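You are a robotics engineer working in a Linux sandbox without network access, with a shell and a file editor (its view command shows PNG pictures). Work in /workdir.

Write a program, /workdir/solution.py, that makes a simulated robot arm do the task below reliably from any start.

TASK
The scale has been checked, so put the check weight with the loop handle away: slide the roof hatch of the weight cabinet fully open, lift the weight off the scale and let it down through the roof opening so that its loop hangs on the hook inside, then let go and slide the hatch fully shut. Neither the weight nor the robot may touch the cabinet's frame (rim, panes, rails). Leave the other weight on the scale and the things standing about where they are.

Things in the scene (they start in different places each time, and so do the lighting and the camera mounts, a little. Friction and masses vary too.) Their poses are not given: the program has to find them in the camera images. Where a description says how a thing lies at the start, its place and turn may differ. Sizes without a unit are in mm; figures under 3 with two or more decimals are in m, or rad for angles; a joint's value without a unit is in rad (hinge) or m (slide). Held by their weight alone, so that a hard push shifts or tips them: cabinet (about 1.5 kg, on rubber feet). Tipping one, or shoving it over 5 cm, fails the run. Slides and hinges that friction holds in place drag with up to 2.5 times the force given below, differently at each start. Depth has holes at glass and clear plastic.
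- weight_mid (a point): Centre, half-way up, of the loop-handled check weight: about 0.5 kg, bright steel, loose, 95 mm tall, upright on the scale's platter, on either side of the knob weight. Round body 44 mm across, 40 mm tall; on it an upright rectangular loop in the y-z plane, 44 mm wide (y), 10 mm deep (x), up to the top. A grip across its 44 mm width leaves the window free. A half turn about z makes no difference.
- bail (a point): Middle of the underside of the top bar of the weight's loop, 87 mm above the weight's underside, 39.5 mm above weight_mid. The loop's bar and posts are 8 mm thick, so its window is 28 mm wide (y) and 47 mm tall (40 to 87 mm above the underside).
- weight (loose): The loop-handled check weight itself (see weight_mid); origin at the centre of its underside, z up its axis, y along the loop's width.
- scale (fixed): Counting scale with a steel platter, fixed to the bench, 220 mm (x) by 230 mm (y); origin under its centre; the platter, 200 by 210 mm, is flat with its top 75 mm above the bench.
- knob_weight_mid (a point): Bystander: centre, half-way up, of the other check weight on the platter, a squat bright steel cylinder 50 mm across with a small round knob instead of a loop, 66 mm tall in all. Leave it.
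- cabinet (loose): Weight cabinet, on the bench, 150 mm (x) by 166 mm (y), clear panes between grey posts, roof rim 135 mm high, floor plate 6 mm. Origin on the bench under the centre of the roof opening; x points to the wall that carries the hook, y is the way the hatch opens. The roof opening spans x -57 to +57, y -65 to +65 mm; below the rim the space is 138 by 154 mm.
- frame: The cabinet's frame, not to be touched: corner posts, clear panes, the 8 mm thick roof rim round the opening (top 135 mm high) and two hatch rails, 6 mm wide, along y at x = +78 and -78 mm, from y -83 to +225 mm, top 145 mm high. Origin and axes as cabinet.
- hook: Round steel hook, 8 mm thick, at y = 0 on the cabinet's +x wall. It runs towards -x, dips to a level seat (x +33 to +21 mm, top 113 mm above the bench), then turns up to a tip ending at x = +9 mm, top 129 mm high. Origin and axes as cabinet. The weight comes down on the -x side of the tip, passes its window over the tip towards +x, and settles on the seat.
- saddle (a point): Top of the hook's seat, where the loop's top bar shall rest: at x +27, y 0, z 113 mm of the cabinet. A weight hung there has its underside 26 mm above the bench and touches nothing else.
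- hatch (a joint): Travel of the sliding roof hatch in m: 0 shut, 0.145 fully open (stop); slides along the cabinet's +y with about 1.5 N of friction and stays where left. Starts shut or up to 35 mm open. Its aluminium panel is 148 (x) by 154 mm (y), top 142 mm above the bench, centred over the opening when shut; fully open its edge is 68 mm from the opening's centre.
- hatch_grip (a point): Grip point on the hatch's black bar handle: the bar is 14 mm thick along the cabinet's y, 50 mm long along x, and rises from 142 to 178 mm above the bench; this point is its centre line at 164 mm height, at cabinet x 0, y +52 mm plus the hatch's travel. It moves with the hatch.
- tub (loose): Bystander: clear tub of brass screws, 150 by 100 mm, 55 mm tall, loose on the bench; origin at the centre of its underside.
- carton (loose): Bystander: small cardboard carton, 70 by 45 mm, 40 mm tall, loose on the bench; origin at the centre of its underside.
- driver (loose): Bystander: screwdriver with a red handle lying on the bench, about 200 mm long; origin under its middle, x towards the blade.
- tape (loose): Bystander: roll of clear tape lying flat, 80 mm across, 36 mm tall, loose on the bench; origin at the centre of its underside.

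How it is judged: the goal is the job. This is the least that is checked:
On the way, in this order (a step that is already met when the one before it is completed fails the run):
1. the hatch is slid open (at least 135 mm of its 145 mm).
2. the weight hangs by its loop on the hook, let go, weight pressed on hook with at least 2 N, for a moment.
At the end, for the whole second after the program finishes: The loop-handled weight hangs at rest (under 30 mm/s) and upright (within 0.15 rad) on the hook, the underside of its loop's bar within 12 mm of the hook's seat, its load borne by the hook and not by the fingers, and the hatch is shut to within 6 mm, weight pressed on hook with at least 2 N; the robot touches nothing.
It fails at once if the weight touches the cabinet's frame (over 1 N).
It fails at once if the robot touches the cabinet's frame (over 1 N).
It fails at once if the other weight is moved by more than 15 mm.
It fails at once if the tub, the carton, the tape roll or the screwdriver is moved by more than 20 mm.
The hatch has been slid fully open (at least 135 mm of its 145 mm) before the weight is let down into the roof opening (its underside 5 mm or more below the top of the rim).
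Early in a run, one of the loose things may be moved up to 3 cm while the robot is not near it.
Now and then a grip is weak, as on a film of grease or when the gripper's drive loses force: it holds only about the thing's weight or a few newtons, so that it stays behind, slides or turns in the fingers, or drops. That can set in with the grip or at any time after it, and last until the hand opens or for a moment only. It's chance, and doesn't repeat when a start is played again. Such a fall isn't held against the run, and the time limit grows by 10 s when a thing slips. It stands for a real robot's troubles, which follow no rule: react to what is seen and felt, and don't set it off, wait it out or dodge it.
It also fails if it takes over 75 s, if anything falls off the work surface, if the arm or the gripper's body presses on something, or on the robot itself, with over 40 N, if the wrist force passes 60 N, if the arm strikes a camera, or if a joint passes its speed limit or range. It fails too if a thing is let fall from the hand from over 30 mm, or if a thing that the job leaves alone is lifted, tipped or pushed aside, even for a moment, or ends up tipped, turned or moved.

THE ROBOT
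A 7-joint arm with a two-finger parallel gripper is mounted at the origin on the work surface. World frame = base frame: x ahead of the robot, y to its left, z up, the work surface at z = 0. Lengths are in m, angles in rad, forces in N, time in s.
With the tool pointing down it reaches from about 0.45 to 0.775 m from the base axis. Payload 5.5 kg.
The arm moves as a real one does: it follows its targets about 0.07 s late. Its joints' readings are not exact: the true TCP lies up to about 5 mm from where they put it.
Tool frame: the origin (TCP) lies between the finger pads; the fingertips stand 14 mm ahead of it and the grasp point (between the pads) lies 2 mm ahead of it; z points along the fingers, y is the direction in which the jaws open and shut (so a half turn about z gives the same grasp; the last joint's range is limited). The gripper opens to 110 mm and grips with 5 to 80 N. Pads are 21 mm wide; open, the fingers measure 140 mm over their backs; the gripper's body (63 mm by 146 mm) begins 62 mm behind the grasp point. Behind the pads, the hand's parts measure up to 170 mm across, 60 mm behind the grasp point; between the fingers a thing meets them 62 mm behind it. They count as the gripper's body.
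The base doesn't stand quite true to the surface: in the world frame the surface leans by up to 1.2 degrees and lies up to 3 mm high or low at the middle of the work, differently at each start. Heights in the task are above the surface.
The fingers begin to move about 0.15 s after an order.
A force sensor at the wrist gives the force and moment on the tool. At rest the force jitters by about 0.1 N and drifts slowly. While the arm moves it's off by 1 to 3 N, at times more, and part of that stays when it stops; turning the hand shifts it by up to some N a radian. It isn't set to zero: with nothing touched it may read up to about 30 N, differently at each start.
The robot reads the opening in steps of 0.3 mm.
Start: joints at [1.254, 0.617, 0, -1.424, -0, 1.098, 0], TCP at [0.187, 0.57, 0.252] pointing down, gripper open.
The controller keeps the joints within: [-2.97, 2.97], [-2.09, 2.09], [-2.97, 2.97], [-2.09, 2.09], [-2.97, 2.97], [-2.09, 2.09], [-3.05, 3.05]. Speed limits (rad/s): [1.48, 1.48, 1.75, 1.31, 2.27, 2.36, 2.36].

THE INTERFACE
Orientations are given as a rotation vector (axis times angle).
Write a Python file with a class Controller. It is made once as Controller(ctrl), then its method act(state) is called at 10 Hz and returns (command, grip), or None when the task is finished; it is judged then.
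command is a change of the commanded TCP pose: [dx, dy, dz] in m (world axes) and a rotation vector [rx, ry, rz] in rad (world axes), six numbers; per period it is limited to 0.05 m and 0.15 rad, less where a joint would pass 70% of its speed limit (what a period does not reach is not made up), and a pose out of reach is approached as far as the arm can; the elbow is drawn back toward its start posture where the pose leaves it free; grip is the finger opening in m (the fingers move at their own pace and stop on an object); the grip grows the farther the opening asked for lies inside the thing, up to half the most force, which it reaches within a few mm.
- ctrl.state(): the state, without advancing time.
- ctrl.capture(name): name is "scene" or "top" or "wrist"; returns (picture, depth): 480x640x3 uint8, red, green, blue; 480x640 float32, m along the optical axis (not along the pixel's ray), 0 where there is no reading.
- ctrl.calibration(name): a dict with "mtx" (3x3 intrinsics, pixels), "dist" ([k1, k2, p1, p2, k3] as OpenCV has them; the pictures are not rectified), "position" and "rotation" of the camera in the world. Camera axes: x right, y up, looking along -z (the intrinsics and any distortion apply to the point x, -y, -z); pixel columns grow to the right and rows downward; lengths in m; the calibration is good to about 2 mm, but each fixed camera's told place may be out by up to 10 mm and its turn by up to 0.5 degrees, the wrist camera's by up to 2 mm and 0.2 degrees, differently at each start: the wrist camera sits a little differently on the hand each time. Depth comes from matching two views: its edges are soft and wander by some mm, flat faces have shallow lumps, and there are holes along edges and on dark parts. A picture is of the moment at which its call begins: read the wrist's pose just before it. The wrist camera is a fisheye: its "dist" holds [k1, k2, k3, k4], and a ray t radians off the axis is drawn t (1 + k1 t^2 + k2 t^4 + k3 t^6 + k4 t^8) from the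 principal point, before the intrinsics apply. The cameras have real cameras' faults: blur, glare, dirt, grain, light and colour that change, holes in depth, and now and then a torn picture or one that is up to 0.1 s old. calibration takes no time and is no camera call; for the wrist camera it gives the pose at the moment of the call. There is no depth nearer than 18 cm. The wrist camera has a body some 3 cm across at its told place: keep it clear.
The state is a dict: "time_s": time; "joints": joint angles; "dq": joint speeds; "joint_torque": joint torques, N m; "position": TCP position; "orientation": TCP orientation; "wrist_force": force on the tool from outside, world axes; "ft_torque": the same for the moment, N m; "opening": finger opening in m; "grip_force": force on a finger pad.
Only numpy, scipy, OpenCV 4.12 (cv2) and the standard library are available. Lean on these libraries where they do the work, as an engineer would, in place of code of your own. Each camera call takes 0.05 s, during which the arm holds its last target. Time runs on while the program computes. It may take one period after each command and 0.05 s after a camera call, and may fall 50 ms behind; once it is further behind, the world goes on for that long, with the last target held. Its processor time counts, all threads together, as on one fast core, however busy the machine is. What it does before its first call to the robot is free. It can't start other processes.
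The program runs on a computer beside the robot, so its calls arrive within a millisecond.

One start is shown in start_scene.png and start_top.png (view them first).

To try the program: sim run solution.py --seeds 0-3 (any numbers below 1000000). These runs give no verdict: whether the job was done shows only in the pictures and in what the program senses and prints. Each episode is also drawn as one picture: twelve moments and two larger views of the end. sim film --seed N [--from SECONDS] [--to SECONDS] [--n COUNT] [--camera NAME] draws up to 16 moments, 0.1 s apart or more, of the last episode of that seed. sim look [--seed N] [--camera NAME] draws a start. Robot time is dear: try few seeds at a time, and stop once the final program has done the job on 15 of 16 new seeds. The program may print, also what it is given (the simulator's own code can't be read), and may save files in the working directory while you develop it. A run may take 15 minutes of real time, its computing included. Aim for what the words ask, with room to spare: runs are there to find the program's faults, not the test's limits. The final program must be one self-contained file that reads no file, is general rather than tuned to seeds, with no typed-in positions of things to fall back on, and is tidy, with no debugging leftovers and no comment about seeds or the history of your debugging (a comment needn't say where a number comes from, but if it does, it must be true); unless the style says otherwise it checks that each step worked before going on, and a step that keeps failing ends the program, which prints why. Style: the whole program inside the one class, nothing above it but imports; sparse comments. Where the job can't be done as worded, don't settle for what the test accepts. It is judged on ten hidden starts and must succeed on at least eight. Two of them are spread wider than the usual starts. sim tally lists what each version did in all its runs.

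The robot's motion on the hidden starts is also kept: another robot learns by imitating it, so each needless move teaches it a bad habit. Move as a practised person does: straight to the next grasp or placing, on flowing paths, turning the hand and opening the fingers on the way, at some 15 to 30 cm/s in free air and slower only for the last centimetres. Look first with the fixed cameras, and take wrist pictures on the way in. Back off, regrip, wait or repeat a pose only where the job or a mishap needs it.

View /workdir/start_scene.png

View /workdir/start_top.png

```bash
cd /workdir; ls -la; sim --help; nproc; python3 -c "import sys,scipy,numpy;print(sys.version,scipy.__version__,numpy.__version__)"; python3 -c "import matplotlib"
```

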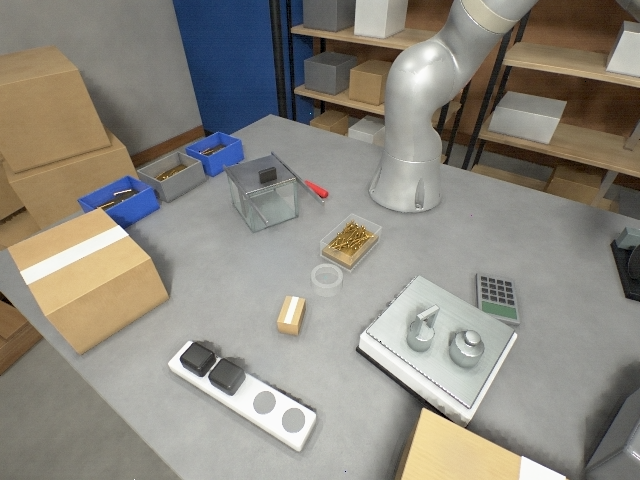

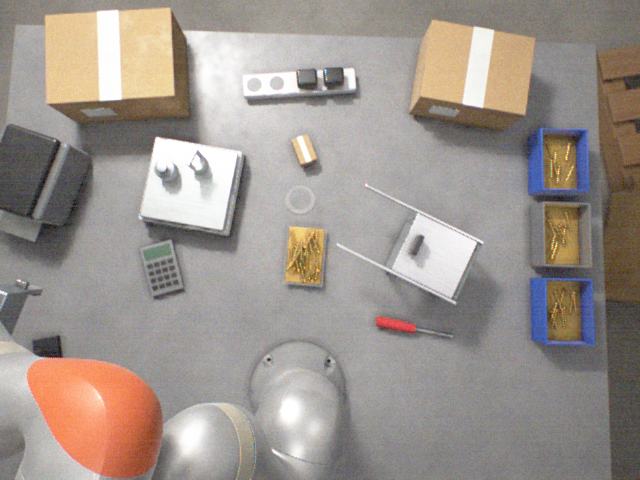

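```text
total 928
drwxr-xr-x  3 agent agent   4096 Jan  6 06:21 .
drwxr-xr-x 23 root  root    4096 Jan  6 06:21 ..
drwxr-xr-x  2 agent agent   4096 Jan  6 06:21 pics
-rw-r--r--  1 agent agent 445226 Jan  1  1970 start_scene.png
-rw-r--r--  1 agent agent 489480 Jan  1  1970 start_top.png
usage: sim [-h] {run,look,film,tally} ...

positional arguments:
  {run,look,film,tally}

options:
  -h, --help            show this help message and exit
4
3.13.15 (main, Aug  5 2026, 12:25:43) [GCC 15.3.0] 1.16.1 2.3.5
Traceback (most recent call last):
  File "<string>", line 1, in <module>
    import matplotlib
ModuleNotFoundError: No module named 'matplotlib'
```

```bash
cd /workdir; for c in run look film tally; do sim $c --help; done; ls pics; sim tally
```

```text
usage: sim run [-h] [--seeds SEEDS] [--film] program

positional arguments:
  program

options:
  -h, --help     show this help message and exit
  --seeds SEEDS
  --film
usage: sim look [-h] [--seed SEED] [--camera CAMERA]

options:
  -h, --help       show this help message and exit
  --seed SEED
  --camera CAMERA
usage: sim film [-h] [--seed SEED] [--from START] [--to STOP] [--n N]
                [--camera CAMERA]

options:
  -h, --help       show this help message and exit
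  --seed SEED
  --from START
  --to STOP
  --n N
  --camera CAMERA
usage: sim tally [-h] [program]

positional arguments:
  program

options:
  -h, --help  show this help message and exit
no runs yet
```

```bash
cd /workdir; mkdir -p d dev; cat > dev/cap.py <<'E'
import numpy as np, pickle, time, os
class Controller:
    def __init__(s, ctrl):
        s.c=ctrl
    def act(s, st):
        out={'st':st}
        for n in ['top','scene','wrist']:
            out[n]=[(s.c.calibration(n),)+tuple(s.c.capture(n)) for i in range(3 if n!='wrist' else 1)]
        k=len([f for f in os.listdir('/workdir/d') if f.startswith('cap')])
        fn='/workdir/d/cap_%d.pkl'%(time.time_ns()%10**12)
        pickle.dump(out,open(fn,'wb'))
        print(fn); print(st)
        for n in ['top','scene','wrist']: print(n,out[n][0][0])
        return None
E
time sim run dev/cap.py --seeds 0-7 | tee dev/cap.log | cut -c1-400 | head -80; ls d pics
```

```text
seed 0: ran (1.65 s)
  peaks (forces smoothed over 0.04 s; joint_speed as a share of its limit): {'wrist_N': 0.02, 'joint_speed': 0.0}
  printed:
    /workdir/d/cap_532650113940.pkl
    {'time_s': 0.0, 'joints': array([ 1.25399219e+00,  6.17295761e-01,  1.50327827e-05, -1.42439663e+00,
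           -3.00885600e-08,  1.09827939e+00,  1.46484444e-05]), 'dq': array([-0.00167557, -0.00069655, -0.00150252, -0.0001983 ,  0.00083868,
            0.00228849,  0.00018998]), 'joint_torque': array([-3.07557379e-01, -6.05202016e+01, -6.24984407e-01,  2.45252124e+01,
           -6.67390406e-01,  3.94196445e-02,  5.29712952e-02]), 'position': array([0.1869144 , 0.57015472, 0.25151398]), 'orientation': array([-1.84244876e+00,  2.54298473e+00,  1.50425354e-03]), 'wrist_force': array([  5.56005754,  10.55631041, -17.67351888]), 'ft_torque': array([ 0.45456569, -0.04650997,  0.1135362 ]), 'grip_force': 0.0, 'opening': 0.110514}
    top {'mtx': array([[489.59,   0.  , 316.41],
           [  0.  , 489.59, 217.19],
           [  0.  ,   0.  ,   1.  ]]), 'dist': array([0., 0., 0., 0., 0.]), 'position': array([ 0.31842216, -0.04987768,  1.28509551]), 'rotation': array([ 0.0915763 , -0.07752137, -1.57981928])}
    scene {'mtx': array([[340.64,   0.  , 316.53],
           [  0.  , 339.72, 232.51],
           [  0.  ,   0.  ,   1.  ]]), 'dist': array([ 0.057, -0.05 ,  0.   ,  0.   ,  0.   ]), 'position': array([0.92158771, 0.29940198, 0.69794677]), 'rotation': array([0.47072152, 0.84282556, 2.04398681])}
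    wrist {'mtx': array([[247.696,   0.   , 322.44 ],
           [  0.   , 247.84 , 260.308],
           [  0.   ,   0.   ,   1.   ]]), 'dist': array([-0.02382,  0.00268, -0.0012 , -0.0003 ]), 'position': array([0.20293207, 0.63815821, 0.37512775]), 'rotation': array([-0.27006886,  0.04231478, -0.31490722])}
seed 1: ran (1.65 s)
  peaks (forces smoothed over 0.04 s; joint_speed as a share of its limit): {'wrist_N': 0.04, 'joint_speed': 0.0}
  printed:
    /workdir/d/cap_532613468968.pkl
    {'time_s': 0.0, 'joints': array([ 1.25400165e+00,  6.17304477e-01,  2.00014133e-06, -1.42440597e+00,
            2.59422183e-06,  1.09830442e+00, -3.96488110e-06]), 'dq': array([-0.00157849,  0.00018763,  0.00150501,  0.00154672,  0.00125091,
            0.00106817,  0.00043744]), 'joint_torque': array([-9.95128051e-01, -5.98886030e+01, -9.25166807e-01,  2.48593176e+01,
           -6.56485038e-01,  4.74059438e-03,  5.20976329e-02]), 'position': array([0.18691153, 0.57014313, 0.25150541]), 'orientation': array([-1.84248812e+00,  2.54299554e+00,  1.45793096e-03]), 'wrist_force': array([  1.53606046, -10.15641267,  -4.55985898]), 'ft_torque': array([ 0.01333636, -0.05835922,  0.11963287]), 'grip_force': 0.0, 'opening': 0.110514}
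    top {'mtx': array([[489.59,   0.  , 316.41],
           [  0.  , 489.59, 217.19],
           [  0.  ,   0.  ,   1.  ]]), 'dist': array([0., 0., 0., 0., 0.]), 'position': array([ 0.31708533, -0.02206199,  1.30242555]), 'rotation': array([ 0.08201183, -0.07673803, -1.5895538 ])}
    scene {'mtx': array([[340.64,   0.  , 316.53],
           [  0.  , 339.72, 232.51],
           [  0.  ,   0.  ,   1.  ]]), 'dist': array([ 0.057, -0.05 ,  0.   ,  0.   ,  0.   ]), 'position': array([0.93653681, 0.28761176, 0.64084603]), 'rotation': array([0.5005783 , 0.86336972, 1.98911699])}
    wrist {'mtx': array([[247.696,   0.   , 322.44 ],
           [  0.   , 247.84 , 260.308],
           [  0.   ,   0.   ,   1.   ]]), 'dist': array([-0.02382,  0.00268, -0.0012 , -0.0003 ]), 'position': array([0.20293202, 0.63815822, 0.37512964]), 'rotation': array([-0.27006903,  0.04231493, -0.31490709])}
seed 2: ran (1.65 s)
  peaks (forces smoothed over 0.04 s; joint_speed as a share of its limit): {'wrist_N': 0.03, 'joint_speed': 0.0}
  printed:
    /workdir/d/cap_530946647662.pkl
    {'time_s': 0.0, 'joints': array([ 1.25401441e+00,  6.17304827e-01,  7.83732859e-06, -1.42439740e+00,
           -7.77048082e-06,  1.09831190e+00,  2.20872894e-06]), 'dq': array([ 0.00094988,  0.00040257,  0.00121338, -0.00145735,  0.00079465,
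            0.00035918,  0.00037505]), 'joint_torque': array([-1.39301885e-01, -6.06422119e+01, -6.03650652e-01,  2.44615519e+01,
           -6.41858351e-01,  5.63220867e-02, -9.13766969e-03]), 'position': array([0.18690412, 0.57014746, 0.25150825]), 'orientation': array([-1.84250617e+00,  2.54297750e+00,  1.45119270e-03]), 'wrist_force': array([ -0.41687445,  -3.79394871, -15.19162585]), 'ft_torque': array([-0.06325071, -0.21267269,  0.05366051]), 'grip_force': 0.0, 'opening': 0.110514}
    top {'mtx': array([[489.59,   0.  , 316.41],
           [  0.  , 489.59, 217.19],
           [  0.  ,   0.  ,   1.  ]]), 'dist': array([0., 0., 0., 0., 0.]), 'position': array([ 0.30585291, -0.02662081,  1.30930839]), 'rotation': array([ 0.08463528, -0.10057299, -1.55432603])}
    scene {'mtx': array([[340.64,   0.  , 316.53],
           [  0.  , 339.72, 232.51],
           [  0.  ,   0.  ,   1.  ]]), 'dist': array([ 0.057, -0.05 ,  0.   ,  0.   ,  0.   ]), 'position': array([0.93698017, 0.30714425, 0.67944224]), 'rotation': array([0.45050388, 0.86871072, 2.03017651])}
    wrist {'mtx': array([[247.696,   0.   , 322.44 ],
           [  0.   , 247.84 , 260.308],
           [  0.   ,   0.   ,   1.   ]]), 'dist': array([-0.02382,  0.00268, -0.0012 , -0.0003 ]), 'position': array([0.20292961, 0.63815682, 0.37513106]), 'rotation': array([-0.27006899,  0.04231478, -0.314907  ])}
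seed 3: ran (1.65 s)
  peaks (forces smoothed over 0.04 s; joint_speed as a share of its limit): {'wrist_N': 0.03, 'joint_speed': 0.0}
  printed:
    /workdir/d/cap_530884629668.pkl
    {'time_s': 0.0, 'joints': array([ 1.25400521e+00,  6.17303110e-01, -1.60069294e-06, -1.42439849e+00,
            1.54695601e-05,  1.09829933e+00,  5.31737661e-06]), 'dq': array([ 2.89061515e-04,  1.01712567e-03, -5.01498154e-04, -8.95856864e-04,
            2.83562359e-05, -9.57525144e-04, -7.08433536e-05]), 'joint_torque': array([ 1.00746774e+00, -6.05240304e+01, -4.07408795e-02,  2.44477407e+01,
           -5.89861136e-01,  8.06785444e-02,  6.40531691e-02]), 'position': array([0.18690998, 0.57014879, 0.2515089 ]), 'orientation': array([-1.84246627e+00,  2.54300423e+00,  1.48270871e-03]), 'wrist_force': array([5.01084312, 0.05110853, 0.60712944]), 'ft_torque': array([-0.00576778, -0.06448827,  0.03122584]), 'grip_force': 0.0, 'opening': 0.110514}
    top {'mtx': array([[489.59,   0.  , 316.41],
           [  0.  , 489.59, 217.19],
           [  0.  ,   0.  ,   1.  ]]), 'dist': array([0., 0., 0., 0., 0.]), 'position': array([ 0.29706241, -0.03252556,  1.30543726]), 'rotation': array([ 0.09026754, -0.07135205, -1.54617447])}
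    scene {'mtx': array([[340.64,   0.  , 316.53],
           [  0.  , 339.72, 232.51],
           [  0.  ,   0.  ,   1.  ]]), 'dist': array([ 0.057, -0.05 ,  0.   ,  0.   ,  0.   ]), 'position': array([0.92640009, 0.29808242, 0.68456022]), 'rotation': array([0.4366777 , 0.85085026, 2.021239  ])}
    wrist {'mtx': array([[247.696,   0.   , 322.44 ],
           [  0.   , 247.84 , 260.308],
           [  0.   ,   0.   ,   1.   ]]), 'dist': array([-0.02382,  0.00268, -0.0012 , -0.0003 ]), 'position': array([0.20293116, 0.63815768, 0.37512904]), 'rotation': array([-0.27006897,  0.04231483, -0.31490721])}
seed 4: ran (1.65 s)
  peaks (forces smoothed over 0.04 s; joint_speed as a share of its limit): {'wrist_N': 0.03, 'joint_speed': 0.0}
  printed:
    /workdir/d/cap_546960436111.pkl
    {'time_s': 0.0, 'joints': array([ 1.25400396e+00,  6.17304835e-01,  5.27692010e-06, -1.42439102e+00,
            4.52869593e-06,  1.09829849e+00, -1.51997719e-05]), 'dq': array([-6.60003120e-04, -8.10347649e-04, -9.24895709e-04,  4.50451948e-04,
            6.49333872e-04,  8.57605389e-05, -1.67526192e-04]), 'joint_torque': array([-6.62681773e-01, -5.99638939e+01, -8.44265364e-01,  2.48139452e+01,
           -7.03723546e-01,  5.94476237e-02, -2.31360176e-02]), 'position': array([0.18691064, 0.57015216, 0.25151053]), 'orientation': array([-1.84249911e+00,  2.54296966e+00,  1.48142477e-03]), 'wrist_force': array([-12.55167036,  -1.11461733,  -3.75943232]), 'ft_torque': array([-0.06693401,  0.36401374,  0.14999953]), 'grip_force': 0.0, 'opening': 0.110514}
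    top {'mtx': array([[489.59,   0.  , 316.41],
           [  0.  , 489.59, 217.19],
           [  0.  ,   0.  ,   1.  ]]), 'dist': array([0., 0., 0., 0., 0.]), 'position': array([ 0.3127325 , -0.03256932,  1.30661057]), 'rotation': array([ 0.09403538, -0.07569481, -1.56054451])}
    scene {'mtx': array([[340.64,   0.  , 316.53],
d:
cap_530884629668.pkl
cap_530946647662.pkl
cap_532613468968.pkl
cap_532650113940.pkl
cap_546960436111.pkl
cap_546978031876.pkl
cap_548570953537.pkl
cap_549754684218.pkl

pics:

real	0m36.962s
user	0m0.078s
sys	0m0.026s
```

```bash
cd /workdir; i=0; for f in $(grep -o '/workdir/d/cap_[0-9]*.pkl' dev/cap.log); do mv $f d/s$i.pkl; i=$((i+1)); done; tail -5 dev/cap.log|cut -c1-200
cat > dev/m.py <<'E'
import pickle,cv2,numpy as np
D=[pickle.load(open(f'd/s{i}.pkl','rb')) for i in range(8)]
for n in ['top','scene']:
    im=[d[n][0][1][:,:,::-1] for d in D]
    cv2.imwrite(f'pics/all_{n}.png',np.vstack([np.hstack(im[i*3:i*3+3]) if i<2 else np.hstack(im[6:8]+[D[0]['wrist'][0][1][:,:,::-1]]) for i in range(3)]))
E
python3 dev/m.py
```

View /workdir/pics/all_top.png

View /workdir/pics/all_scene.png

```text
           [  0.  ,   0.  ,   1.  ]]), 'dist': array([ 0.057, -0.05 ,  0.   ,  0.   ,  0.   ]), 'position': array([0.90836039, 0.28261483, 0.66120139]), 'rotation': array([0.45309236, 0.86319721, 2.01
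    wrist {'mtx': array([[247.696,   0.   , 322.44 ],
           [  0.   , 247.84 , 260.308],
           [  0.   ,   0.   ,   1.   ]]), 'dist': array([-0.02382,  0.00268, -0.0012 , -0.0003 ]), 'position': array([0.20293318, 0.63815883, 0.37513189]), 'rotation': array([-0.27006918,  0.04231484,
8 run
```

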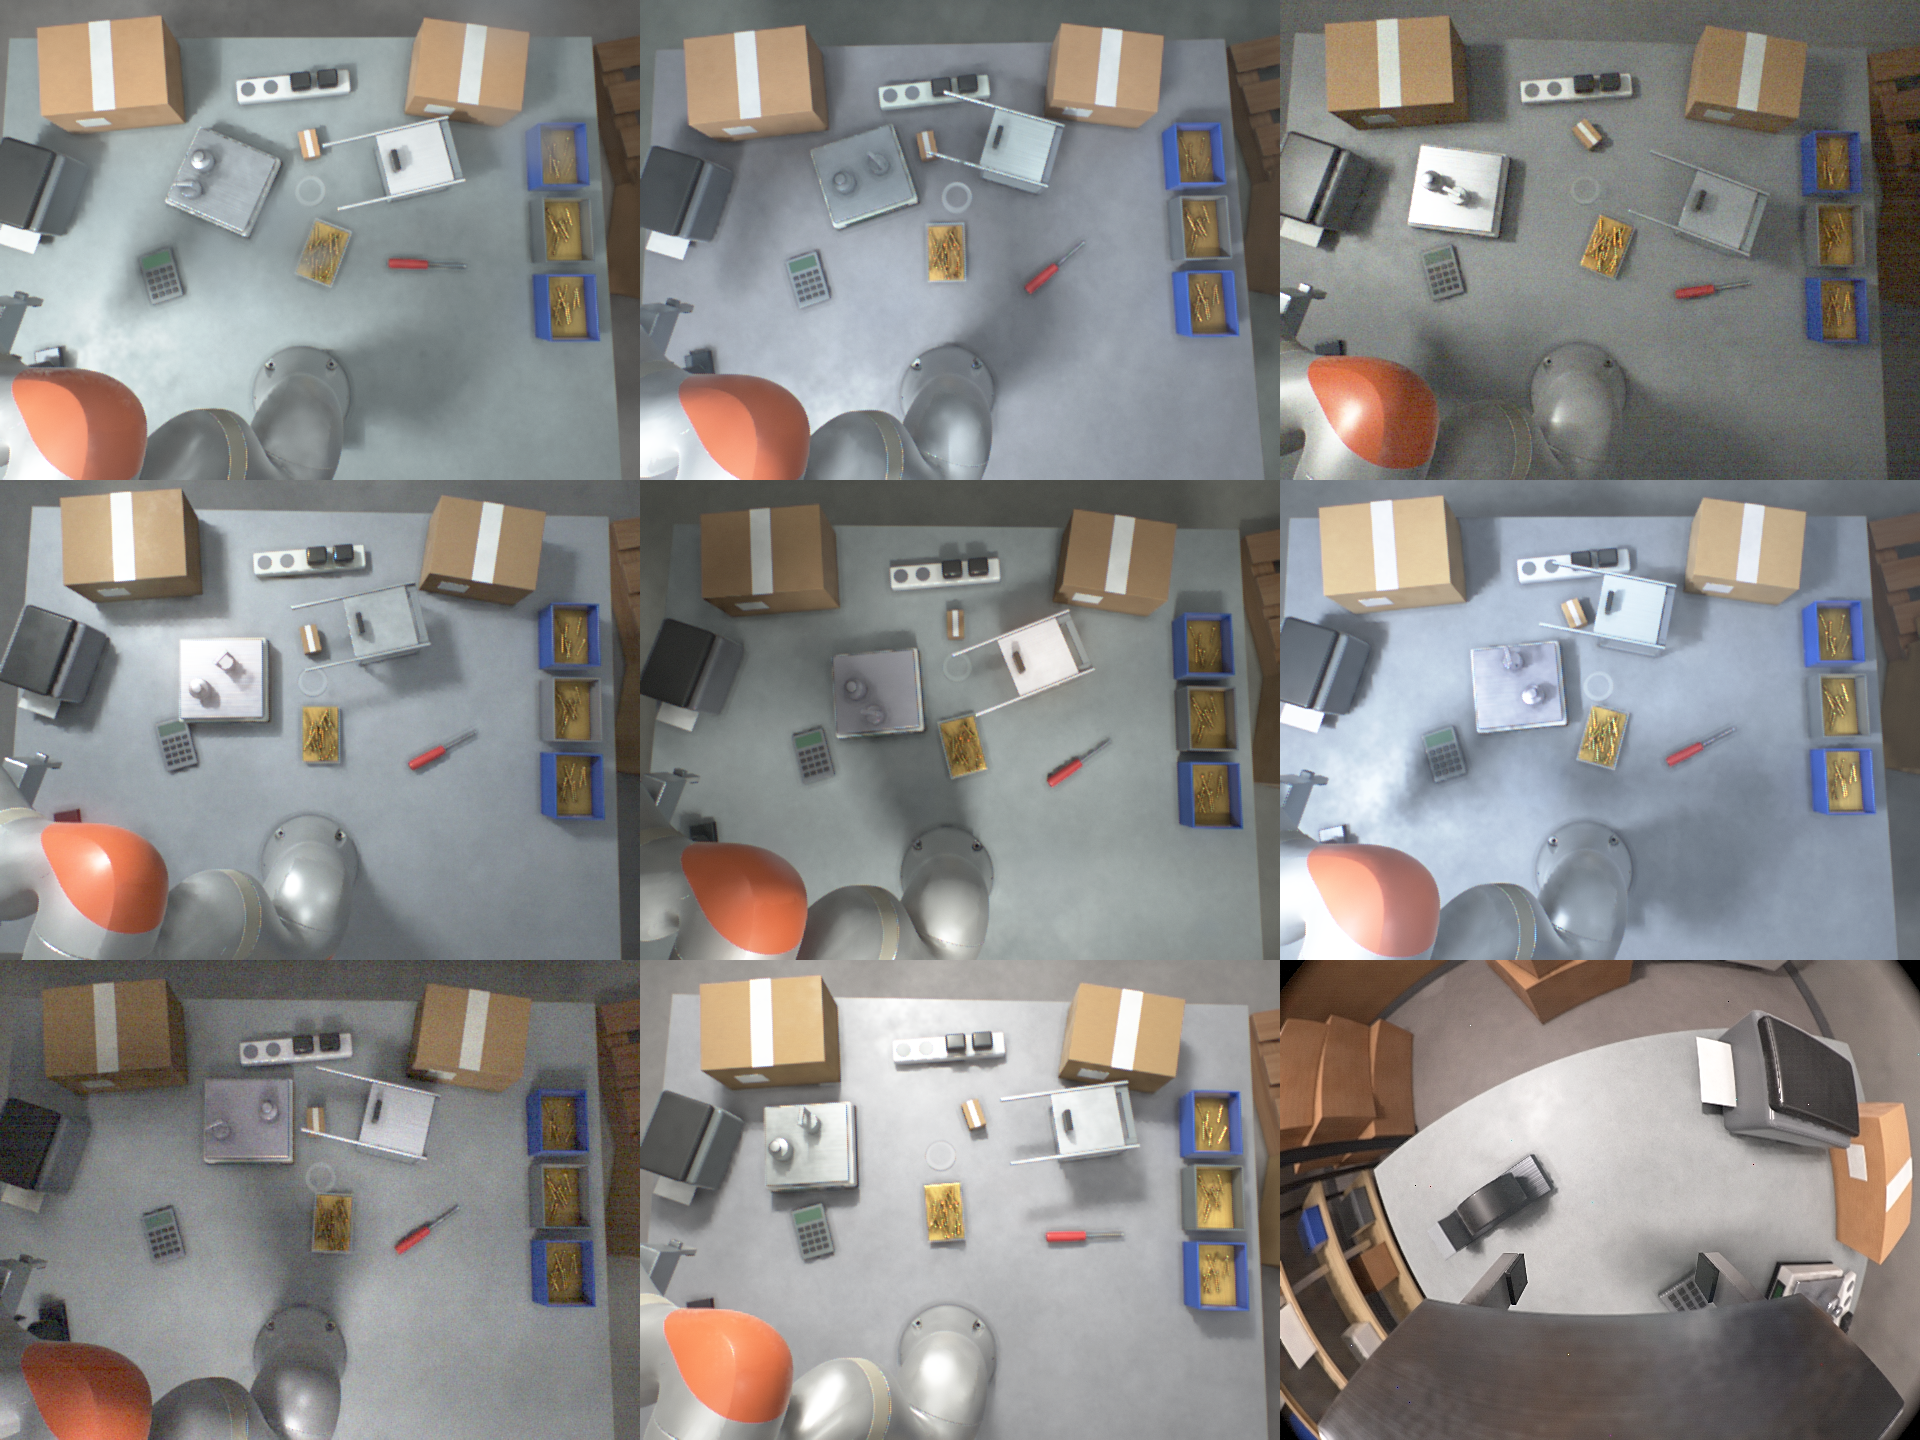

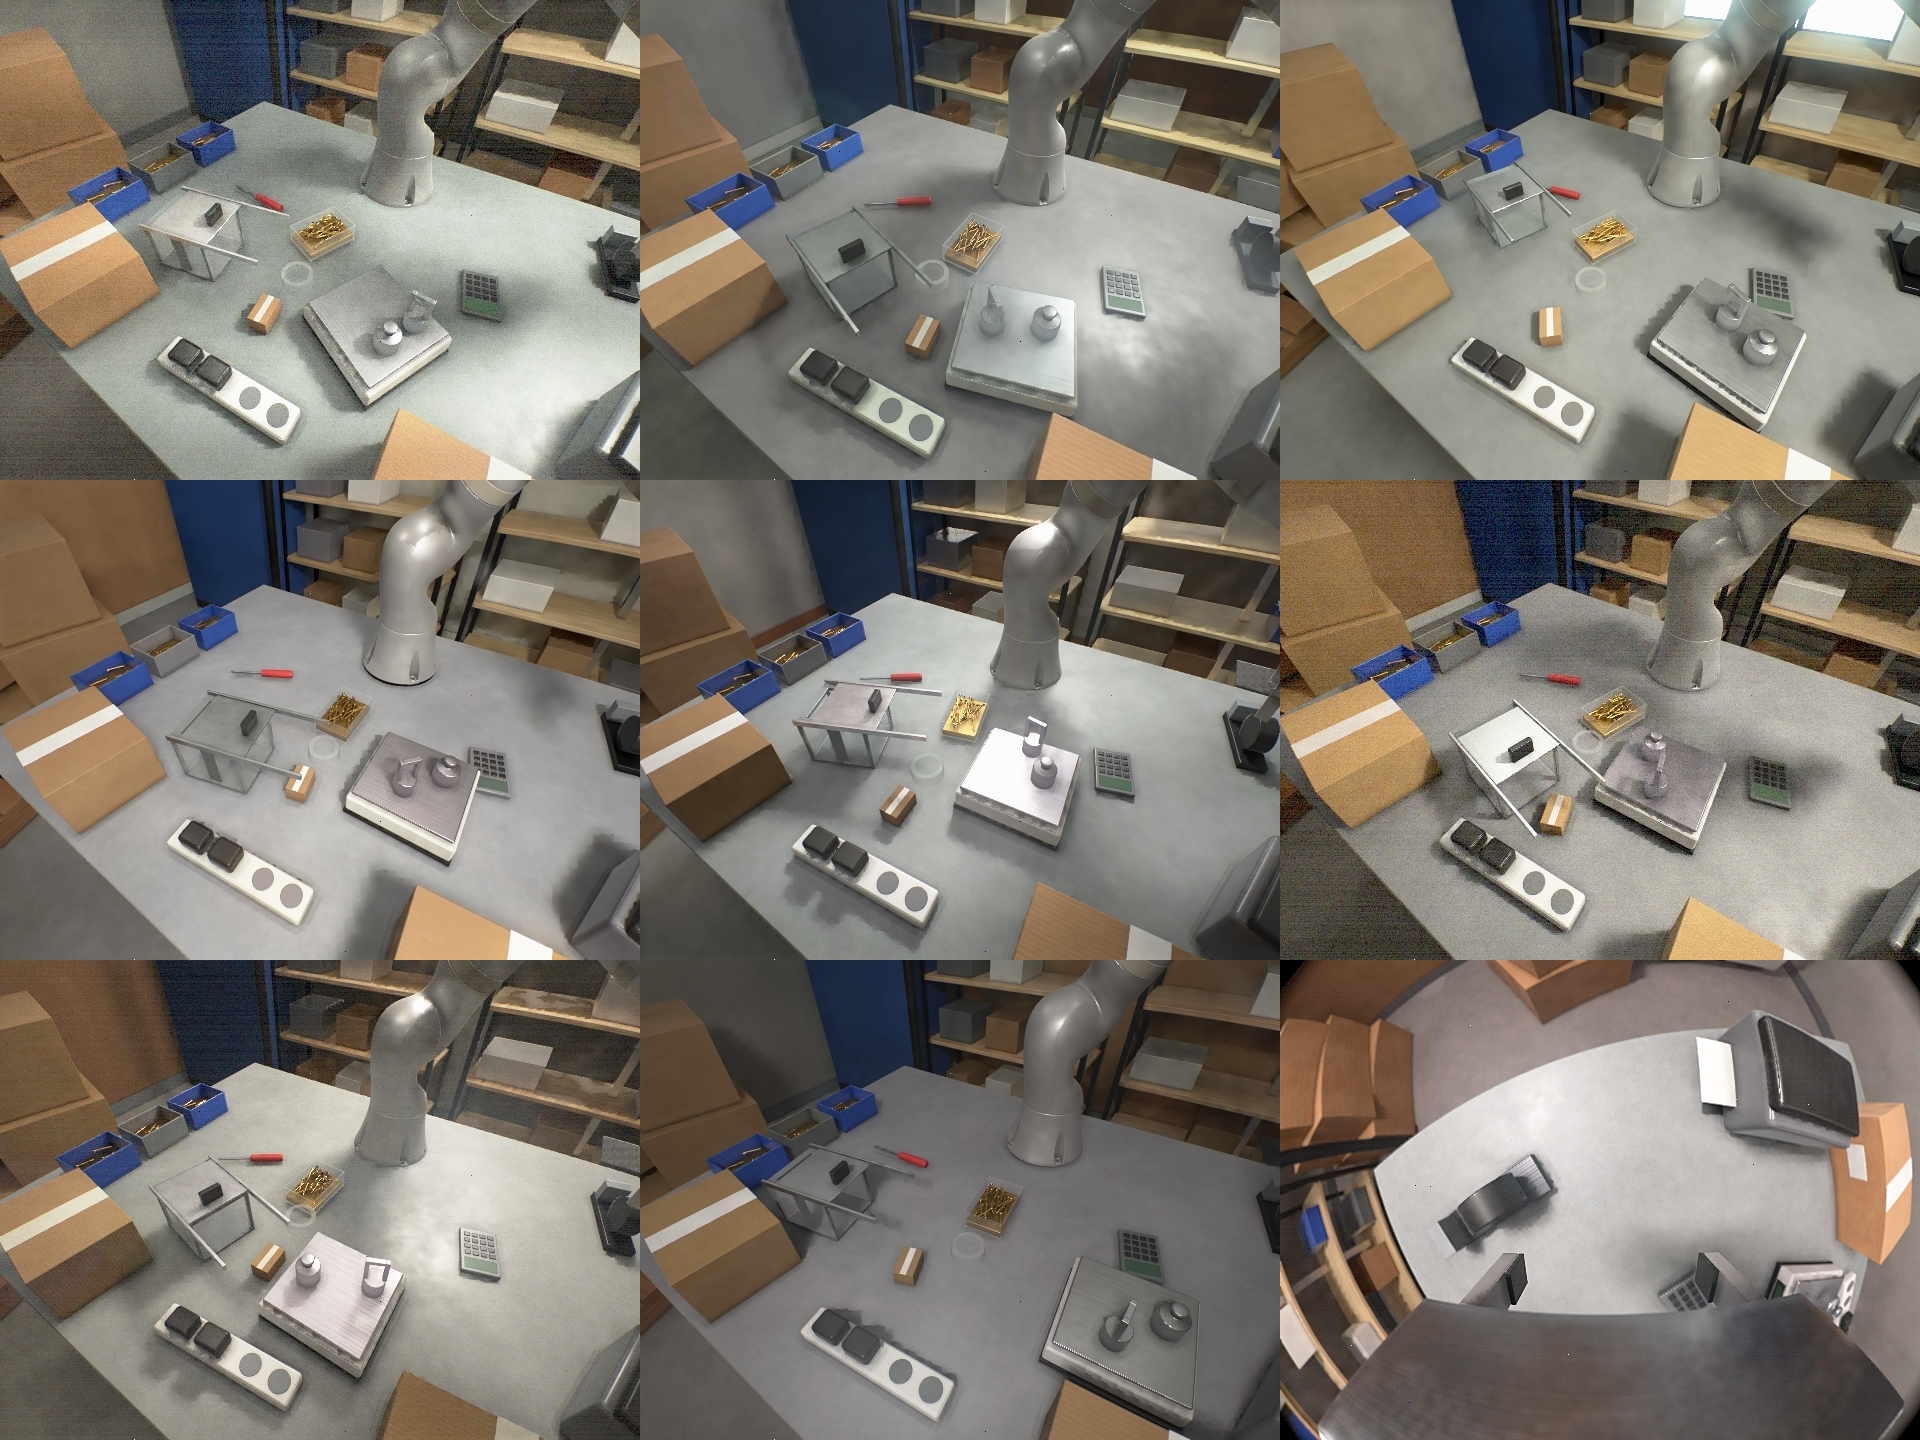

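```bash
cd /workdir; cat > dev/u.py <<'E'
import pickle,cv2,numpy as np
from scipy.spatial.transform import Rotation as R
def rays(cal,fish=False):
    u,v=np.meshgrid(np.arange(640.),np.arange(480.))
    p=np.stack([u,v],-1).reshape(-1,1,2)
    if fish:
        K=cal['mtx'];k=cal['dist']
        x=(u-K[0,2])/K[0,0];y=(v-K[1,2])/K[1,1];r=np.hypot(x,y)+1e-9
        t=np.linspace(0,1.6,2000);td=t*(1+k[0]*t**2+k[1]*t**4+k[2]*t**6+k[3]*t**8)
        th=np.minimum(np.interp(r,td,t),1.5);q=np.stack([x,y],-1)*(np.tan(th)/r)[...,None]
    else: q=cv2.undistortPoints(p,cal['mtx'],cal['dist']).reshape(480,640,2)
    return np.dstack([q[...,0],-q[...,1],-np.ones((480,640))])
def cloud(cal,dep,fish=False):
    P=(rays(cal,fish)*dep[...,None])@R.from_rotvec(cal['rotation']).as_matrix().T+cal['position']
    P[dep<=0]=np.nan
    return P
def col(z,lo=-0.01,hi=0.19):
    c=cv2.applyColorMap(np.clip((np.nan_to_num(z)-lo)/(hi-lo)*255,0,255).astype(np.uint8),cv2.COLORMAP_TURBO);c[np.isnan(z)]=0;return c
E
cat > dev/m.py <<'E'
from u import *
D=[pickle.load(open(f'd/s{i}.pkl','rb')) for i in range(8)]
rows=[]
for d in D[:4]:
    r=[]
    for n,sl in [('top',np.s_[60:300,130:510]),('scene',np.s_[170:410,120:530])]:
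        cal,im,dep=d[n][0]
        r.append(cv2.resize(col(cloud(cal,dep)[...,2])[sl],None,fx=2,fy=2,interpolation=0))
    rows.append(np.hstack(r))
cv2.imwrite('pics/a.png',np.vstack(rows))
E
python3 dev/m.py
```

View /workdir/pics/a.png

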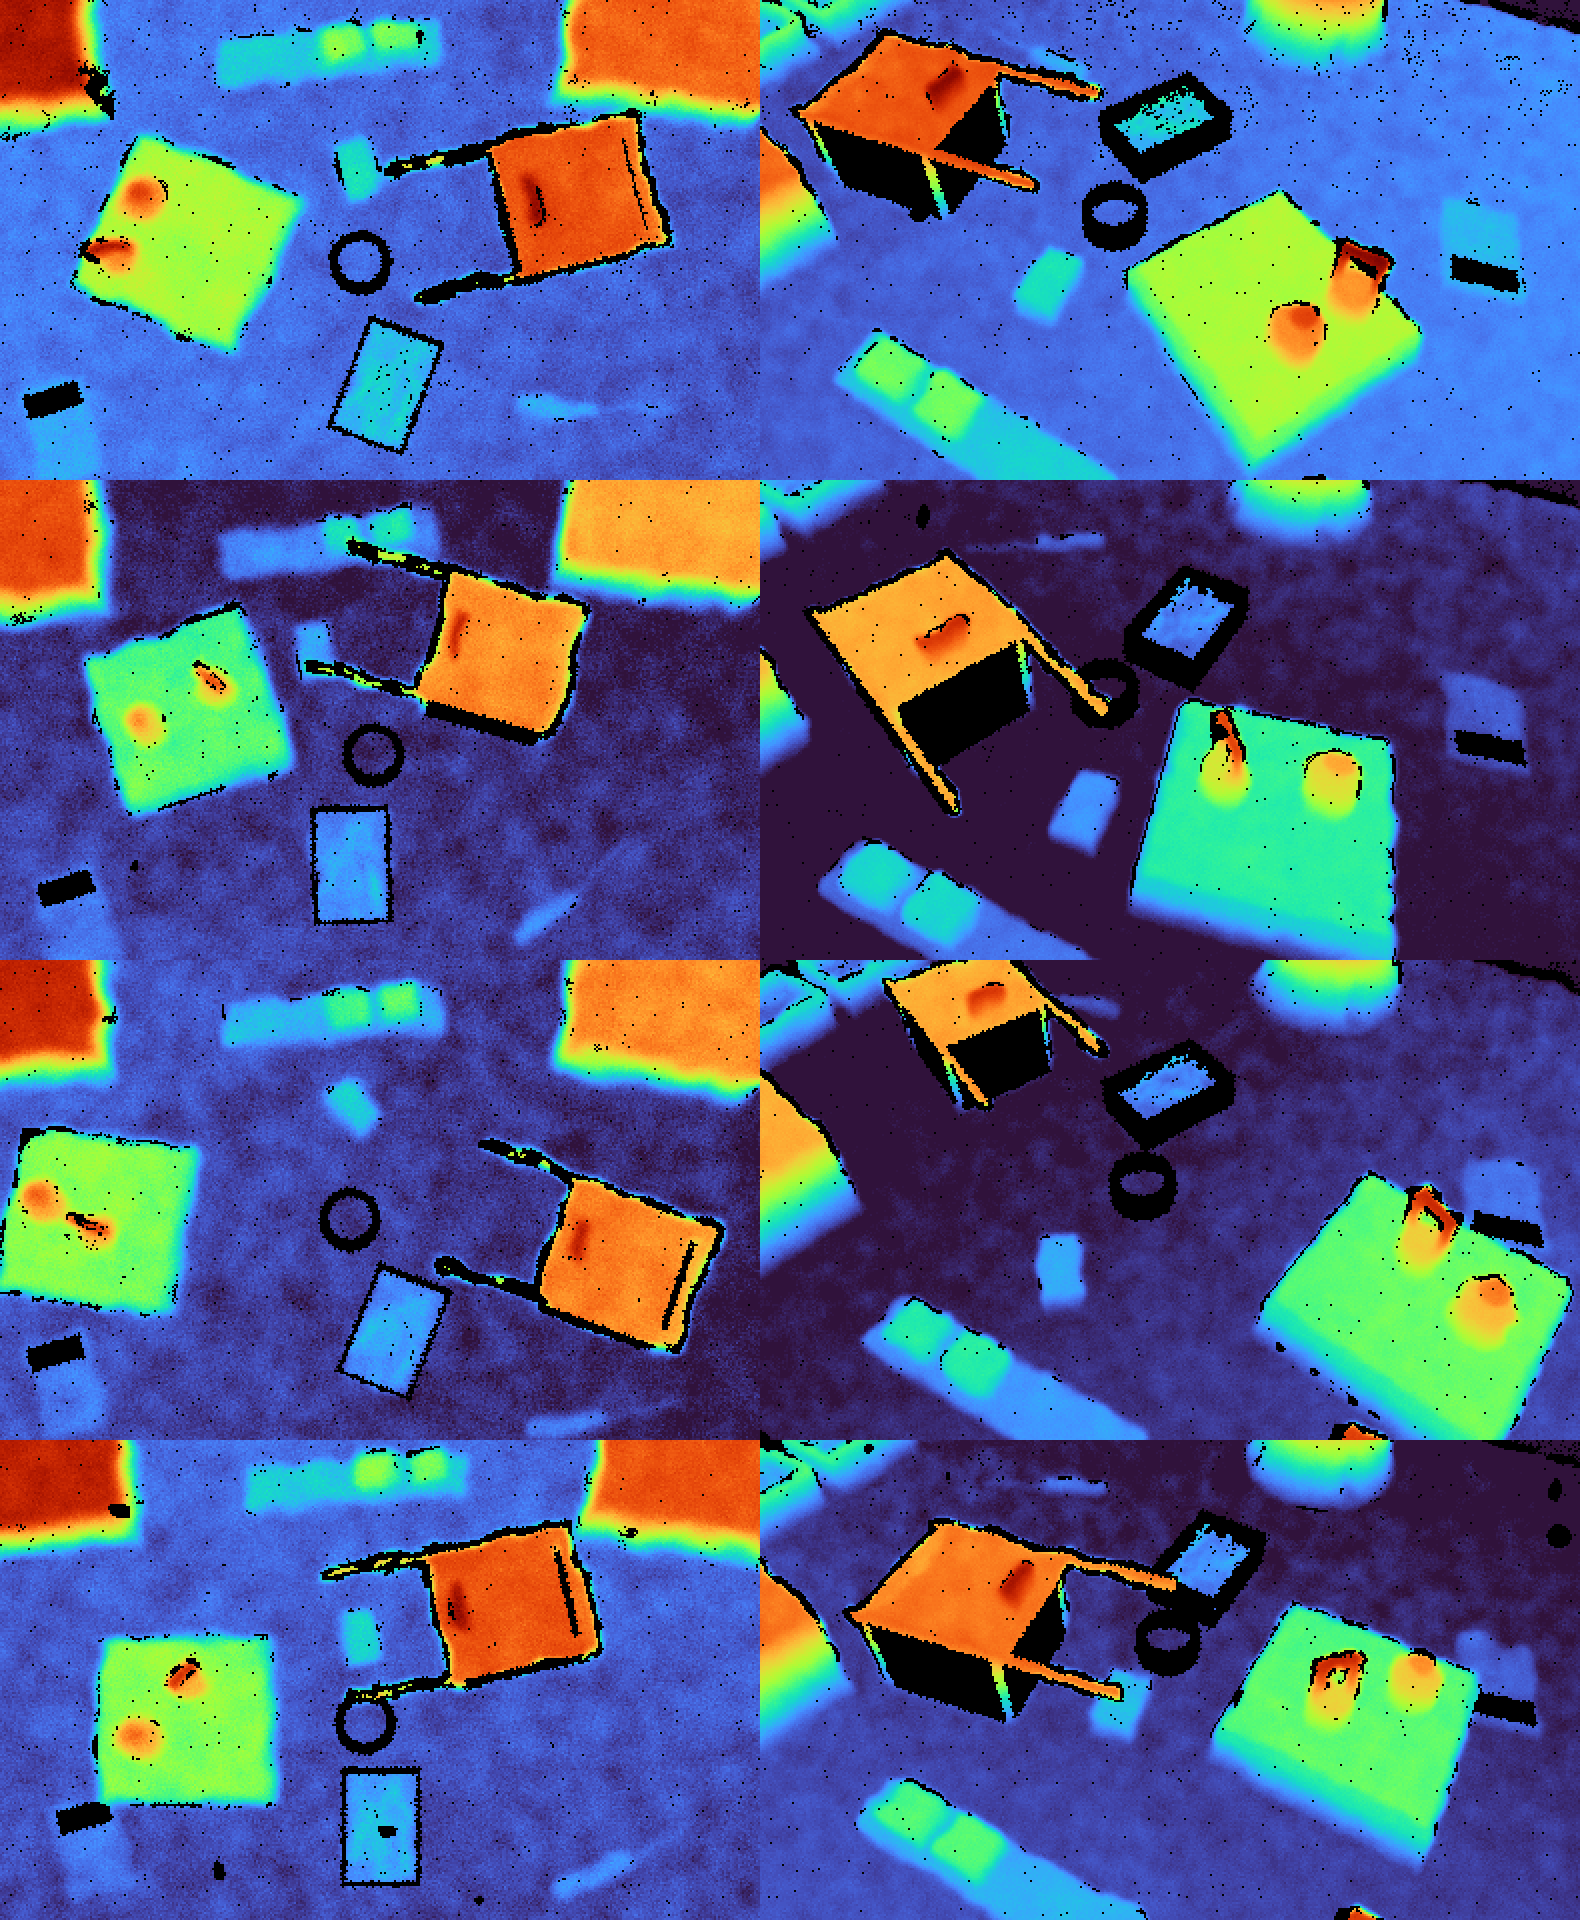

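```bash
cd /workdir; cat > dev/p0.py <<'E'
import numpy as np, cv2
from types import SimpleNamespace
from scipy.spatial.transform import Rotation as Rot
class P:
    def __init__(self,ctrl):
        self.ctrl=ctrl; self.rays={}
        self.Rb=np.eye(3); self.tb=np.zeros(3)
    def look(self,name):
        cal=self.ctrl.calibration(name)
        img,dep=self.ctrl.capture(name)
        return self.mk(name,cal,img,dep)
    def mk(self,name,cal,img,dep):
        K,k=cal['mtx'],cal['dist']
        if name not in self.rays:
            u,v=np.meshgrid(np.arange(640.),np.arange(480.))
            x,y=(u-K[0,2])/K[0,0],(v-K[1,2])/K[1,1]
            rd=np.hypot(x,y)+1e-9
            t=np.linspace(0,1.4 if name=='wrist' else 0.92,500)
            s=np.tan(np.interp(rd,self.radial(name,k,t),t))/rd
            self.rays[name]=np.dstack([x*s,y*s,np.ones_like(x)]).astype(np.float32)
        R=Rot.from_rotvec(cal['rotation']).as_matrix()*[1,-1,-1]
        return SimpleNamespace(name=name,K=K,k=k,img=img,depth=dep,R=self.Rb.T@R,t=self.Rb.T@(cal['position']-self.tb))
    @staticmethod
    def radial(name,k,t):
        if name=='wrist': return t*(1+t*t*(k[0]+t*t*(k[1]+t*t*(k[2]+t*t*k[3]))))
        r=np.tan(t); return r*(1+r*r*(k[0]+r*r*(k[1]+r*r*k[4])))
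    def project(self,v,P):
        c=(P-v.t)@v.R
        r=np.hypot(c[...,0],c[...,1])+1e-9
        s=self.radial(v.name,v.k,np.minimum(np.arctan2(r,c[...,2]),1.5 if v.name=='wrist' else .92))/r
        return np.stack([c[...,0]*s*v.K[0,0]+v.K[0,2],c[...,1]*s*v.K[1,1]+v.K[1,2]],-1)
    def cloud(self,v,step=1):
        d=v.depth[::step,::step]; ok=d>0
        return (self.rays[v.name][::step,::step][ok]*d[ok][:,None])@v.R.T+v.t
    def plane(self,v):
        p=self.cloud(v,6); r=np.hypot(p[:,0],p[:,1])
        p=p[(r>.25)&(r<.85)&(p[:,0]>.15)&(abs(p[:,2])<.05)]
        A=np.c_[p[:,:2],np.ones(len(p))]; c=np.array([0,0,np.median(p[:,2])])
        for tol in (.02,.01,.006,.004,.004):
            m=abs(A@c-p[:,2])<tol
            c=np.linalg.lstsq(A[m],p[m,2],rcond=None)[0]
        return c
    def level(self,v):
        c=self.plane(v)
        R=Rot.from_rotvec([-c[1],c[0],0]).as_matrix()
        v.R,v.t=R@v.R,R@(v.t-[0,0,c[2]])
        return c
    def section(self,v,lo,hi,z,res):
        x,y=np.meshgrid(np.arange(lo[0],hi[0],res),np.arange(lo[1],hi[1],res))
        uv=self.project(v,np.dstack([x,y,np.full_like(x,z)])).astype(np.float32)
        d=cv2.remap(v.depth,uv,None,cv2.INTER_NEAREST,borderValue=-1)
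        h=cv2.remap(self.rays[v.name],uv,None,cv2.INTER_NEAREST)@v.R[2]*d+v.t[2]
        return h,d
    def match(self,field,lo,res,shape,half,yaws):
        n=int(half/res); a=np.arange(-n,n+1)*res
        x,y=np.meshgrid(a,a); best=(-9,)
        for w in yaws:
            c,s=np.cos(w),np.sin(w)
            T=shape(c*x+s*y,c*y-s*x).astype(np.float32)
            _,sc,_,(i,j)=cv2.minMaxLoc(cv2.matchTemplate(field,T,cv2.TM_CCORR))
            sc/=abs(T).sum()
            if sc>best[0]: best=(sc,np.array([lo[0]+(i+n)*res,lo[1]+(j+n)*res,w]))
        return best
    def find_cabinet(self,v,lo,hi,yaws,res):
        h,d=self.section(v,lo,hi,.14,res)
        f=np.where(d>0,np.where(h<.11,-1,np.where((h>.125)&(h<.185),1,0)),np.where(d==0,.4,0)).astype(np.float32)
        def shape(x,y):
            x=abs(x); y=y+.06
            roof=(x<.081)&(abs(y)<.083)
            rail=(abs(x-.078)<.006)&(y>.083)&(y<.225)
            free=(x<.115)&(y>-.12)&(y<.22)&((x>.089)|(y<-.09)|((y>.125)&(x<.066)))
            return roof*.5+rail*3.-free*1.
        s,p=self.match(f,lo,res,shape,.205,yaws)
        p[:2]-=.06*np.array([-np.sin(p[2]),np.cos(p[2])])
        return s,p
    def find_weight(self,v):
        p=self.cloud(v); r=np.hypot(p[:,0],p[:,1])
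        p=p[(r>.3)&(r<.9)&(p[:,0]>0)&(p[:,2]<.3)]
        res=.004; lo=np.array([-.1,-1.]); ij=((p[:,:2]-lo)/res).astype(int)
        def occ(a,b):
            m=(p[:,2]>a)&(p[:,2]<b); g=np.zeros((275,500),np.float32); g[ij[m,0],ij[m,1]]=1; return g
        box=lambda g,n:cv2.blur(g,(n,n))
        top=occ(.148,.185); plat=occ(.066,.084)
        sc=box(top,7)*box(plat,31)*(box(top,31)<.15)*(box(occ(.1,.13),11))
        _,s,_,(j,i)=cv2.minMaxLoc(sc)
        c=lo+(np.array([i,j])+.5)*res
        q=p[(np.linalg.norm(p[:,:2]-c,axis=1)<.035)&(p[:,2]>.145)&(p[:,2]<.185),:2]
        e=np.linalg.eigh(np.cov(q.T))[1][:,0]
        return s,np.r_[q.mean(0),np.arctan(e[1]/e[0])]
E
cat > dev/m.py <<'E'
from u import *
from p0 import *
import time
cv2.setNumThreads(1)
np.set_printoptions(precision=4,suppress=True)
p=P(None)
for i in range(8):
    d=pickle.load(open(f'd/s{i}.pkl','rb'))
    for n in ['top','scene']:
        v=p.mk(n,*d[n][0]);t=time.time();c=p.level(v);t1=time.time()
        a=p.find_cabinet(v,(0.05,-.8),(1.05,.8),np.arange(-np.pi,np.pi,.1),.006);t2=time.time()
        b=p.find_weight(v)
        print(i,n,c,'%.2f'%a[0],a[1],'%.3f'%b[0],b[1],'%.3f %.3f %.3f'%(t1-t,t2-t1,time.time()-t2))
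E
OMP_NUM_THREADS=1 python3 dev/m.py
```

```text
0 top [-0.0015  0.0126  0.0162] 0.80 [ 0.5755 -0.2892  0.1584] 0.108 [0.5204 0.2685 0.1351] 0.004 0.112 0.119
0 scene [-0.0067  0.0173  0.0193] 0.71 [ 0.5813 -0.282   0.2584] 0.242 [0.5119 0.2662 0.0334] 0.004 0.099 0.061
1 top [-0.0189  0.0062  0.0081] 0.77 [ 0.5939 -0.1845 -0.3416] 0.139 [ 0.5738  0.1728 -0.6377] 0.004 0.093 0.076
1 scene [-0.0154  0.0035 -0.0032] 0.76 [ 0.6119 -0.1965 -0.3416] 0.205 [ 0.5888  0.1621 -0.7648] 0.003 0.096 0.067
2 top [ 0.0075  0.0148 -0.0017] 0.81 [ 0.4619 -0.3525 -0.3416] 0.092 [ 0.4965  0.2988 -0.3061] 0.003 0.092 0.072
2 scene [ 0.0033  0.0217 -0.0069] 0.63 [ 0.4559 -0.3345 -0.3416] 0.360 [ 0.4872  0.3079 -0.5241] 0.003 0.091 0.055
3 top [ 0.019   0.0002 -0.0005] 0.77 [ 0.6173 -0.186   0.2584] 0.133 [0.5091 0.2135 0.778 ] 0.003 0.096 0.058
3 scene [ 0.0217  0.0026 -0.0115] 0.73 [ 0.6233 -0.18    0.2584] 0.244 [0.513  0.2188 0.9194] 0.002 0.073 0.052
4 top [-0.0124 -0.0029 -0.0025] 0.79 [ 0.551  -0.2442  0.3584] 0.085 [ 0.3948  0.1811 -0.2308] 0.003 0.069 0.057
4 scene [-0.0172 -0.0034  0.0192] 0.75 [ 0.557  -0.2442  0.3584] 0.169 [ 0.4024  0.1819 -0.1499] 0.002 0.070 0.045
5 top [-0.0011  0.0176  0.0005] 0.77 [ 0.6356 -0.1323 -0.2416] 0.117 [ 0.5267  0.1731 -1.3365] 0.002 0.078 0.059
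5 scene [-0.0042  0.0132  0.0081] 0.77 [ 0.6416 -0.1263 -0.2416] 0.163 [ 0.5355  0.1697 -1.2489] 0.003 0.083 0.054
6 top [-0.0132 -0.0028  0.0094] 0.79 [ 0.5816 -0.2403 -0.2416] 0.098 [0.5669 0.2047 0.4884] 0.003 0.090 0.076
6 scene [-0.0113  0.0038  0.0075] 0.74 [ 0.5936 -0.2283 -0.2416] 0.279 [0.5712 0.2024 0.4912] 0.003 0.076 0.046
7 top [ 0.0164  0.0156 -0.0064] 0.80 [ 0.5875 -0.3552  0.1584] 0.115 [0.5692 0.3591 1.5448] 0.004 0.102 0.082
7 scene [0.0039 0.0185 0.0008] 0.69 [ 0.5755 -0.3432  0.1584] 0.218 [0.5692 0.3587 1.4809] 0.004 0.103 0.076
```

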